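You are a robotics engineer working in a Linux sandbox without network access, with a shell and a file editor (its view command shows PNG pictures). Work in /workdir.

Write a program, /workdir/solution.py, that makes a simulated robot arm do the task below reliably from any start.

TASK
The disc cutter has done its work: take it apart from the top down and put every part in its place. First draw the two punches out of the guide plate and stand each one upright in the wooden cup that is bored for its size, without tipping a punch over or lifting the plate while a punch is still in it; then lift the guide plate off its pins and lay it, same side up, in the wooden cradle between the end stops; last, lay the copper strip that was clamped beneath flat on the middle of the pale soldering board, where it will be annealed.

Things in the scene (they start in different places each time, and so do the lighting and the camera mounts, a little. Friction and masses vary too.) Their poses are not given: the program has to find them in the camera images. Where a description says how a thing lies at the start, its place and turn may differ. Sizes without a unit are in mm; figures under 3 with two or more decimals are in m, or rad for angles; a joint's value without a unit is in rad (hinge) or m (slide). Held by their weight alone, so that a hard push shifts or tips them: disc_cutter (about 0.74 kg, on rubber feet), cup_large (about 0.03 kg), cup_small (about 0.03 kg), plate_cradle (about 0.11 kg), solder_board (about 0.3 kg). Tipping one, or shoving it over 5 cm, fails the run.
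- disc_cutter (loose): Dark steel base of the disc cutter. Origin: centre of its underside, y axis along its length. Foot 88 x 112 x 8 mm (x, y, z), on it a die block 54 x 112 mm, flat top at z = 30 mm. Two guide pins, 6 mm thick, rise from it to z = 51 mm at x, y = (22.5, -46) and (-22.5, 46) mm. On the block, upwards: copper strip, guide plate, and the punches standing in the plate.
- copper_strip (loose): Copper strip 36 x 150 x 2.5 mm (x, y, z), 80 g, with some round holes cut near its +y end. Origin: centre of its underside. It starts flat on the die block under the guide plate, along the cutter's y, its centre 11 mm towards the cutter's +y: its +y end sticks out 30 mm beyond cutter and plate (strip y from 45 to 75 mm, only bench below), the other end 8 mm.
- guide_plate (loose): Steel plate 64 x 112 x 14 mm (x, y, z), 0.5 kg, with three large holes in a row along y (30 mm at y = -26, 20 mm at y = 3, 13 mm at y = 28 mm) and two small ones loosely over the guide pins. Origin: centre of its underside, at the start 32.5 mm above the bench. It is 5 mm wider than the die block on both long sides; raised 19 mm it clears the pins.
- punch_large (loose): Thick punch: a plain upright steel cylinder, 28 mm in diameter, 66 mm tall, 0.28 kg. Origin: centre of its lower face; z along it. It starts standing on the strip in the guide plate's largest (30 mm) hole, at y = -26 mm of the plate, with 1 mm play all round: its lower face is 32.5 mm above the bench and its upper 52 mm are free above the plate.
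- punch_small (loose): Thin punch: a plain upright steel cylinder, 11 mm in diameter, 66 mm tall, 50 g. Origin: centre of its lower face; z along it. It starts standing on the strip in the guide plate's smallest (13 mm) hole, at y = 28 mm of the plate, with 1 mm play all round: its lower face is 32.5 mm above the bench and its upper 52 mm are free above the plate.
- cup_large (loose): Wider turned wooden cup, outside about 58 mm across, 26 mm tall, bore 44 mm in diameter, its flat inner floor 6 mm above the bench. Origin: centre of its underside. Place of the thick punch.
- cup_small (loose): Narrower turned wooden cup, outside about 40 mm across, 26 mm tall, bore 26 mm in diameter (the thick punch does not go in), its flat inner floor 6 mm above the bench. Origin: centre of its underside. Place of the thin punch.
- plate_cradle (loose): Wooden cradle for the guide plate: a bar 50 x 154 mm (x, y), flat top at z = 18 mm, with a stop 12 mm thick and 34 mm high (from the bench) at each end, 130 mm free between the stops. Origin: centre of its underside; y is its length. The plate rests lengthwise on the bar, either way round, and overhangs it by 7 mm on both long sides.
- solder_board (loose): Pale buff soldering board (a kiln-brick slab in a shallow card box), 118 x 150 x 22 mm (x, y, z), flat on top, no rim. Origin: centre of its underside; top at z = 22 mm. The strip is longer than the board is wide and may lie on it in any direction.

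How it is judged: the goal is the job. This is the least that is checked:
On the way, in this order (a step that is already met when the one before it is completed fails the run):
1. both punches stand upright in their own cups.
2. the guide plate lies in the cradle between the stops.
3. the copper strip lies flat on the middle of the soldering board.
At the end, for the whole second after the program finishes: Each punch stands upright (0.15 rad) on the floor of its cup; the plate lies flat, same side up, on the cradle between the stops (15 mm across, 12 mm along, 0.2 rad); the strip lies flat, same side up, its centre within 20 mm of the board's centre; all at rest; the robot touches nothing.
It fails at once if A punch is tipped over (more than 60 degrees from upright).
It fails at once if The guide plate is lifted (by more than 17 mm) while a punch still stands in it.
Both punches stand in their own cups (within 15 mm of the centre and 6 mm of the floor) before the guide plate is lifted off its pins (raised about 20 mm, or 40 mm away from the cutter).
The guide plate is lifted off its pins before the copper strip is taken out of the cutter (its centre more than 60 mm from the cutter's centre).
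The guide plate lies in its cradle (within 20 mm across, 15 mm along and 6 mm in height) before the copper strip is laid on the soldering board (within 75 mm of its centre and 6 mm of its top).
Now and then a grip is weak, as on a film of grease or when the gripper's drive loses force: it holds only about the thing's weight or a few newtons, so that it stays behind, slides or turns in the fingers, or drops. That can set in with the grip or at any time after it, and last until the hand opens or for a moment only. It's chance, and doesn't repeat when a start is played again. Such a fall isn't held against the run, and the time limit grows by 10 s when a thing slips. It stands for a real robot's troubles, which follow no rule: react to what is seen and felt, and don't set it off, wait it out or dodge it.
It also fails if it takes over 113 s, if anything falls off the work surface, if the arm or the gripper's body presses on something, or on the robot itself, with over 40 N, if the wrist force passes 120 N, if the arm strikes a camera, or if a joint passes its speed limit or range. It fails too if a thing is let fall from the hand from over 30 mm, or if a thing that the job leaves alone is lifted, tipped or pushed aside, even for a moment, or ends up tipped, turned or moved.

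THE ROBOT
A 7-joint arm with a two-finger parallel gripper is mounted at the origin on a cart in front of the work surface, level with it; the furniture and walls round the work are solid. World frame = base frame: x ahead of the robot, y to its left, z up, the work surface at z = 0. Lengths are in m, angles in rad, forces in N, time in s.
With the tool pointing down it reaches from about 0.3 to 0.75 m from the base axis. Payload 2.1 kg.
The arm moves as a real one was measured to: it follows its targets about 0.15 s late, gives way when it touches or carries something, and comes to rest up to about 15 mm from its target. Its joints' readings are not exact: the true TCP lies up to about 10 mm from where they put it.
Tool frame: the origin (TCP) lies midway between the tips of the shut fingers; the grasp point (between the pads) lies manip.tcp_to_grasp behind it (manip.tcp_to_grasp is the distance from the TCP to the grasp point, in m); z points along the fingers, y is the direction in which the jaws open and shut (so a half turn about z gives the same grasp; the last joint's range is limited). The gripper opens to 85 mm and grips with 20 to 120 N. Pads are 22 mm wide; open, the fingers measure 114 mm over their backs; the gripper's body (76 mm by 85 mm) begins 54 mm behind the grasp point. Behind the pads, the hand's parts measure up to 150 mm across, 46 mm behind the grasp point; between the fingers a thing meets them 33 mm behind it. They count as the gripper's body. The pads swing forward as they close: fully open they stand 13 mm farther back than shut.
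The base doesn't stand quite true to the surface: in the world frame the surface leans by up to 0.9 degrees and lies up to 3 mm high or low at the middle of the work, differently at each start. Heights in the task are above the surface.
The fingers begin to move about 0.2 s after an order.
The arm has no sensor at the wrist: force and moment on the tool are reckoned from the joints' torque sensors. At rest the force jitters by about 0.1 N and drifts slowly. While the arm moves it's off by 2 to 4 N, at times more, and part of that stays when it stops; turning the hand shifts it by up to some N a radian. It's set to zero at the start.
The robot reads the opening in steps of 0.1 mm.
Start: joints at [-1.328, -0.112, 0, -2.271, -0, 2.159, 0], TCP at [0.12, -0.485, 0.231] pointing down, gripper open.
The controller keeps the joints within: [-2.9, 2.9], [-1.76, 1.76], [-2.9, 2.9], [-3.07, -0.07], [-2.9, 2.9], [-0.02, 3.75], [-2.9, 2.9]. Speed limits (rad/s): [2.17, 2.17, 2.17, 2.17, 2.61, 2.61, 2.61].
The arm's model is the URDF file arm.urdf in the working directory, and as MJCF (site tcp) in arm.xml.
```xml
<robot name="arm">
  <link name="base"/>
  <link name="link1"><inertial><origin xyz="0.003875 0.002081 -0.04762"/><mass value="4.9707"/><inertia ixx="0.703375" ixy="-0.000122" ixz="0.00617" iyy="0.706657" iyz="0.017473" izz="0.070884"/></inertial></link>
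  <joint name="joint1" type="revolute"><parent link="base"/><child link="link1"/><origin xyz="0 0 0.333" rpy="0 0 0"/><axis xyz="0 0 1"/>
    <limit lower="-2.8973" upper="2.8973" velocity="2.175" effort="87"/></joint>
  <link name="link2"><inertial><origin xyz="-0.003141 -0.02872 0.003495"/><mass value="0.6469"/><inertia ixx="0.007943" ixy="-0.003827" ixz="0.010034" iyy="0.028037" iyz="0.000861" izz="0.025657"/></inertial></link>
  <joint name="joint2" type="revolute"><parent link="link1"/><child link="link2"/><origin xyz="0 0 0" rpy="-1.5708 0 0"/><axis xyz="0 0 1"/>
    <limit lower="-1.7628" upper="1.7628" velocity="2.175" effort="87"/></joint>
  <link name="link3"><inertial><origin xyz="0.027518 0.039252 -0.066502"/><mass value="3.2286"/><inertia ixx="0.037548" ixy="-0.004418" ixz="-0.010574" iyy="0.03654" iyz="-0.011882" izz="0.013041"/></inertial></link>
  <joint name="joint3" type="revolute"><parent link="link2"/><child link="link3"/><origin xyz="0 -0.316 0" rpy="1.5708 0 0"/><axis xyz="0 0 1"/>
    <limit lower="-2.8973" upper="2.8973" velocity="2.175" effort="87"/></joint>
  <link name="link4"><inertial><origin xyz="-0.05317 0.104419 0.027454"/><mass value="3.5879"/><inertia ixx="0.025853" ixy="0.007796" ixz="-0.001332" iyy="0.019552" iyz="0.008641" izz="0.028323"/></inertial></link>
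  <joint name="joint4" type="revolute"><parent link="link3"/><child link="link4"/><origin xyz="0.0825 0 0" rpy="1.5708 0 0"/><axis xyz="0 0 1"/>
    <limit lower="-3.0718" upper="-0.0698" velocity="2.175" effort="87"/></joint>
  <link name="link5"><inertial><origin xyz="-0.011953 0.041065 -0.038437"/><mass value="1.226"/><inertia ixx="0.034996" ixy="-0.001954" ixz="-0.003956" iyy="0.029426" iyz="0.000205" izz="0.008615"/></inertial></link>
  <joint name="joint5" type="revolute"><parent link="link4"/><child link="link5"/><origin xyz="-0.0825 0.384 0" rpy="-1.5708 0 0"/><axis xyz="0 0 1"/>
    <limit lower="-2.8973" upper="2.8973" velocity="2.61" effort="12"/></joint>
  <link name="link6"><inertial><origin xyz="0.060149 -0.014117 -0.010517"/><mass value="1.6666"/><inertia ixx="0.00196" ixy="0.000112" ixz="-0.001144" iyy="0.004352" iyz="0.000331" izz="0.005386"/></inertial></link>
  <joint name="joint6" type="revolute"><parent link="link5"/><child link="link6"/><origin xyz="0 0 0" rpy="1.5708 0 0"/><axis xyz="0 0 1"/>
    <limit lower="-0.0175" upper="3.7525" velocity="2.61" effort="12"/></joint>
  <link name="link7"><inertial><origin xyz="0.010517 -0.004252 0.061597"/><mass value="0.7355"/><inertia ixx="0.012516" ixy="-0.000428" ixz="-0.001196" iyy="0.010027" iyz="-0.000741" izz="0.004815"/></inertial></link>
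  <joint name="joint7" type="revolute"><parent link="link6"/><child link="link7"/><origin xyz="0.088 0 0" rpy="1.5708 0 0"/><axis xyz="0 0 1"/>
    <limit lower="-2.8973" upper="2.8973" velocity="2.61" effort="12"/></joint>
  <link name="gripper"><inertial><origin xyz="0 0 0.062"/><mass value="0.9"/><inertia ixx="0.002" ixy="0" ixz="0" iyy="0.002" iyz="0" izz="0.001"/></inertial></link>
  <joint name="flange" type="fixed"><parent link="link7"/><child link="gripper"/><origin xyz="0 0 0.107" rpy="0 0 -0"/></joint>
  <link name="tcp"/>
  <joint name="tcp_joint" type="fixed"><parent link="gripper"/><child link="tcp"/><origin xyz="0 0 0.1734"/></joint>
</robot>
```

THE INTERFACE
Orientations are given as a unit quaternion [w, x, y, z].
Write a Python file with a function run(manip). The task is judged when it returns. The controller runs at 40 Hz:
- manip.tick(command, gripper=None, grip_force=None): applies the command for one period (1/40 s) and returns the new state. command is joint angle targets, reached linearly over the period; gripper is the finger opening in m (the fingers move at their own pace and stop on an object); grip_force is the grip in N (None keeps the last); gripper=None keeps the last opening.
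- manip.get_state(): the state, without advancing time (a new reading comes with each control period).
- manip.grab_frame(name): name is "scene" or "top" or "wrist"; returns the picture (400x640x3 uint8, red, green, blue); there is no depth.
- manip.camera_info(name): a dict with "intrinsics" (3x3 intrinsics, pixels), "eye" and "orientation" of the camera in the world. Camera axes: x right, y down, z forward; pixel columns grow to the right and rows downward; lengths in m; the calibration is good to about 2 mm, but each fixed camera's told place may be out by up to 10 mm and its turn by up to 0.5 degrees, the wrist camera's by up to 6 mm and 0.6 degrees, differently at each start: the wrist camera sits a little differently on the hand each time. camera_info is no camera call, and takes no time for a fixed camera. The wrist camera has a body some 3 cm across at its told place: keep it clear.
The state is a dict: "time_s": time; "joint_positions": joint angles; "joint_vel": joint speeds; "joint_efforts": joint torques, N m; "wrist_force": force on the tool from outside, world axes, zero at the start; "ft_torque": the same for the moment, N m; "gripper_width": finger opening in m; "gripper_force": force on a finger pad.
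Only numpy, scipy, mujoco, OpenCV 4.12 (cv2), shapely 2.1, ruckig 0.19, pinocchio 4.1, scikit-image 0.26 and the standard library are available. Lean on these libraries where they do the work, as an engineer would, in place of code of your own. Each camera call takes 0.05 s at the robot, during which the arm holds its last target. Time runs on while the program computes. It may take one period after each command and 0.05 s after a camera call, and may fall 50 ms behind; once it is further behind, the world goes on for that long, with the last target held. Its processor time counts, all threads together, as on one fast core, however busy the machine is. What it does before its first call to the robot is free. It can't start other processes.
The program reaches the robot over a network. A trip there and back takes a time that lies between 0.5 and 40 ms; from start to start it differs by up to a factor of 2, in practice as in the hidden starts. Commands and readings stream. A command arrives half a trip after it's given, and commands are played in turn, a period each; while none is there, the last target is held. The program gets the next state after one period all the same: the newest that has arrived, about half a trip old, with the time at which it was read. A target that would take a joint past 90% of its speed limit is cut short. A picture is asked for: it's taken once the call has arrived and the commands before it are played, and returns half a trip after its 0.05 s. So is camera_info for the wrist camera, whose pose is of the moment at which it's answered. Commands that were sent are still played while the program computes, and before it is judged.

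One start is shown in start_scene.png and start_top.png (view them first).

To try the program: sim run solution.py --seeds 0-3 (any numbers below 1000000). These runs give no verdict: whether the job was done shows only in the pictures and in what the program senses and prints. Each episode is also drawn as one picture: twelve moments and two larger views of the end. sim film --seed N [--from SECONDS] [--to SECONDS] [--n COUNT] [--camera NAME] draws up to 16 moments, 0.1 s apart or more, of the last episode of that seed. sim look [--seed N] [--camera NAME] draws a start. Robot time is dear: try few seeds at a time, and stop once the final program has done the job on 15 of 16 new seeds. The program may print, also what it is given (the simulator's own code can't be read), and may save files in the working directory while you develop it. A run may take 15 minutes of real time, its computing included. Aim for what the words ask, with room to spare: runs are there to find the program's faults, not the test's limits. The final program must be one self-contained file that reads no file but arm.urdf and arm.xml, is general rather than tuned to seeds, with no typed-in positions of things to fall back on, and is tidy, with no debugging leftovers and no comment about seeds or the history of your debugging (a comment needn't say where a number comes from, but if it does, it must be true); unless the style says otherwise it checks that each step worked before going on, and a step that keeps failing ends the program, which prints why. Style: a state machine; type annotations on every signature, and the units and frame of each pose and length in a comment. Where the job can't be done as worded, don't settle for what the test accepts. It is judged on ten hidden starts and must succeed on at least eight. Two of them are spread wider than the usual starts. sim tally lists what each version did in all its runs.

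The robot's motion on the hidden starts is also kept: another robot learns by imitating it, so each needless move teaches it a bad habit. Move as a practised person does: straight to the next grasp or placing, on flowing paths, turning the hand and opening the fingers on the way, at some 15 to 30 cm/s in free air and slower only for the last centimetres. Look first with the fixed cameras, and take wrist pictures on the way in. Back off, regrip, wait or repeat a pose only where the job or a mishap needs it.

View /workdir/start_scene.png

View /workdir/start_top.png

```bash
cd /workdir; ls -la; cat arm.xml; sim --help; nproc; which python python3; python3 --version
```

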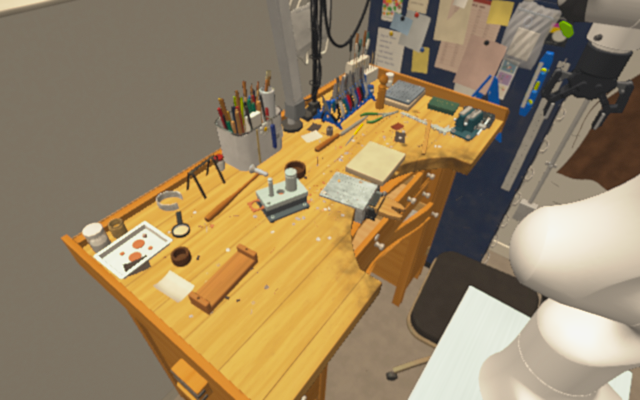

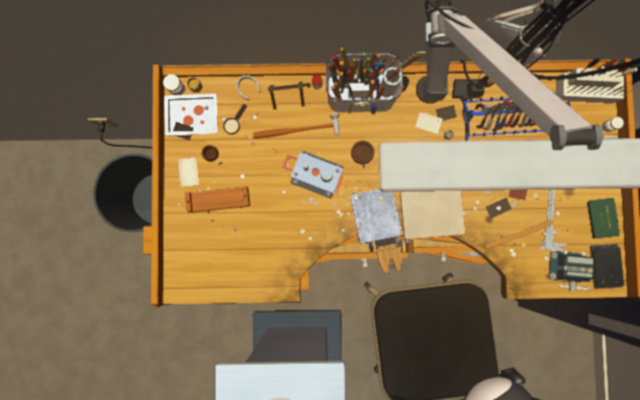

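```text
total 656
drwxr-xr-x  3 agent agent   4096 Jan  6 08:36 .
drwxr-xr-x 23 root  root    4096 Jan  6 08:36 ..
-rw-r--r--  1 agent agent   3563 Jan  1  1970 arm.urdf
-rw-r--r--  1 agent agent   2534 Jan  1  1970 arm.xml
drwxr-xr-x  2 agent agent   4096 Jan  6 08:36 pics
-rw-r--r--  1 agent agent 328608 Jan  1  1970 start_scene.png
-rw-r--r--  1 agent agent 318898 Jan  1  1970 start_top.png
<mujoco model="arm">
  <compiler angle="radian" eulerseq="XYZ"/>
  <worldbody>
    <body name="link1" pos="0 0 0.333" euler="0 0 0">
      <joint name="joint1" axis="0 0 1" range="-2.8973 2.8973" armature="0.178"/>
      <inertial pos="0.003875 0.002081 -0.04762" mass="4.9707" fullinertia="0.703375 0.706657 0.070884 -0.000122 0.00617 0.017473"/>
      <body name="link2" pos="0 0 0" euler="-1.5708 0 0">
        <joint name="joint2" axis="0 0 1" range="-1.7628 1.7628" armature="0.224"/>
        <inertial pos="-0.003141 -0.02872 0.003495" mass="0.6469" fullinertia="0.007943 0.028037 0.025657 -0.003827 0.010034 0.000861"/>
        <body name="link3" pos="0 -0.316 0" euler="1.5708 0 0">
          <joint name="joint3" axis="0 0 1" range="-2.8973 2.8973" armature="0.163"/>
          <inertial pos="0.027518 0.039252 -0.066502" mass="3.2286" fullinertia="0.037548 0.03654 0.013041 -0.004418 -0.010574 -0.011882"/>
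          <body name="link4" pos="0.0825 0 0" euler="1.5708 0 0">
            <joint name="joint4" axis="0 0 1" range="-3.0718 -0.0698" armature="0.0147"/>
            <inertial pos="-0.05317 0.104419 0.027454" mass="3.5879" fullinertia="0.025853 0.019552 0.028323 0.007796 -0.001332 0.008641"/>
            <body name="link5" pos="-0.0825 0.384 0" euler="-1.5708 0 0">
              <joint name="joint5" axis="0 0 1" range="-2.8973 2.8973" armature="0.0793"/>
              <inertial pos="-0.011953 0.041065 -0.038437" mass="1.226" fullinertia="0.034996 0.029426 0.008615 -0.001954 -0.003956 0.000205"/>
              <body name="link6" pos="0 0 0" euler="1.5708 0 0">
                <joint name="joint6" axis="0 0 1" range="-0.0175 3.7525" armature="0.0414"/>
                <inertial pos="0.060149 -0.014117 -0.010517" mass="1.6666" fullinertia="0.00196 0.004352 0.005386 0.000112 -0.001144 0.000331"/>
                <body name="link7" pos="0.088 0 0" euler="1.5708 0 0">
                  <joint name="joint7" axis="0 0 1" range="-2.8973 2.8973" armature="0.0268"/>
                  <inertial pos="0.010517 -0.004252 0.061597" mass="0.7355" fullinertia="0.012516 0.010027 0.004815 -0.000428 -0.001196 -0.000741"/>
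                  <body name="gripper" pos="0 0 0.107" euler="0 0 -0">
                    <inertial pos="0 0 0.062" mass="0.9" diaginertia="0.002 0.002 0.001"/>
                    <site name="tcp" pos="0 0 0.1734"/>
                  </body>
                </body>
              </body>
            </body>
          </body>
        </body>
      </body>
    </body>
  </worldbody>
</mujoco>usage: sim [-h] {run,look,film,tally} ...

positional arguments:
  {run,look,film,tally}

options:
  -h, --help            show this help message and exit
4
/bin/python
/bin/python3
Python 3.13.15
```

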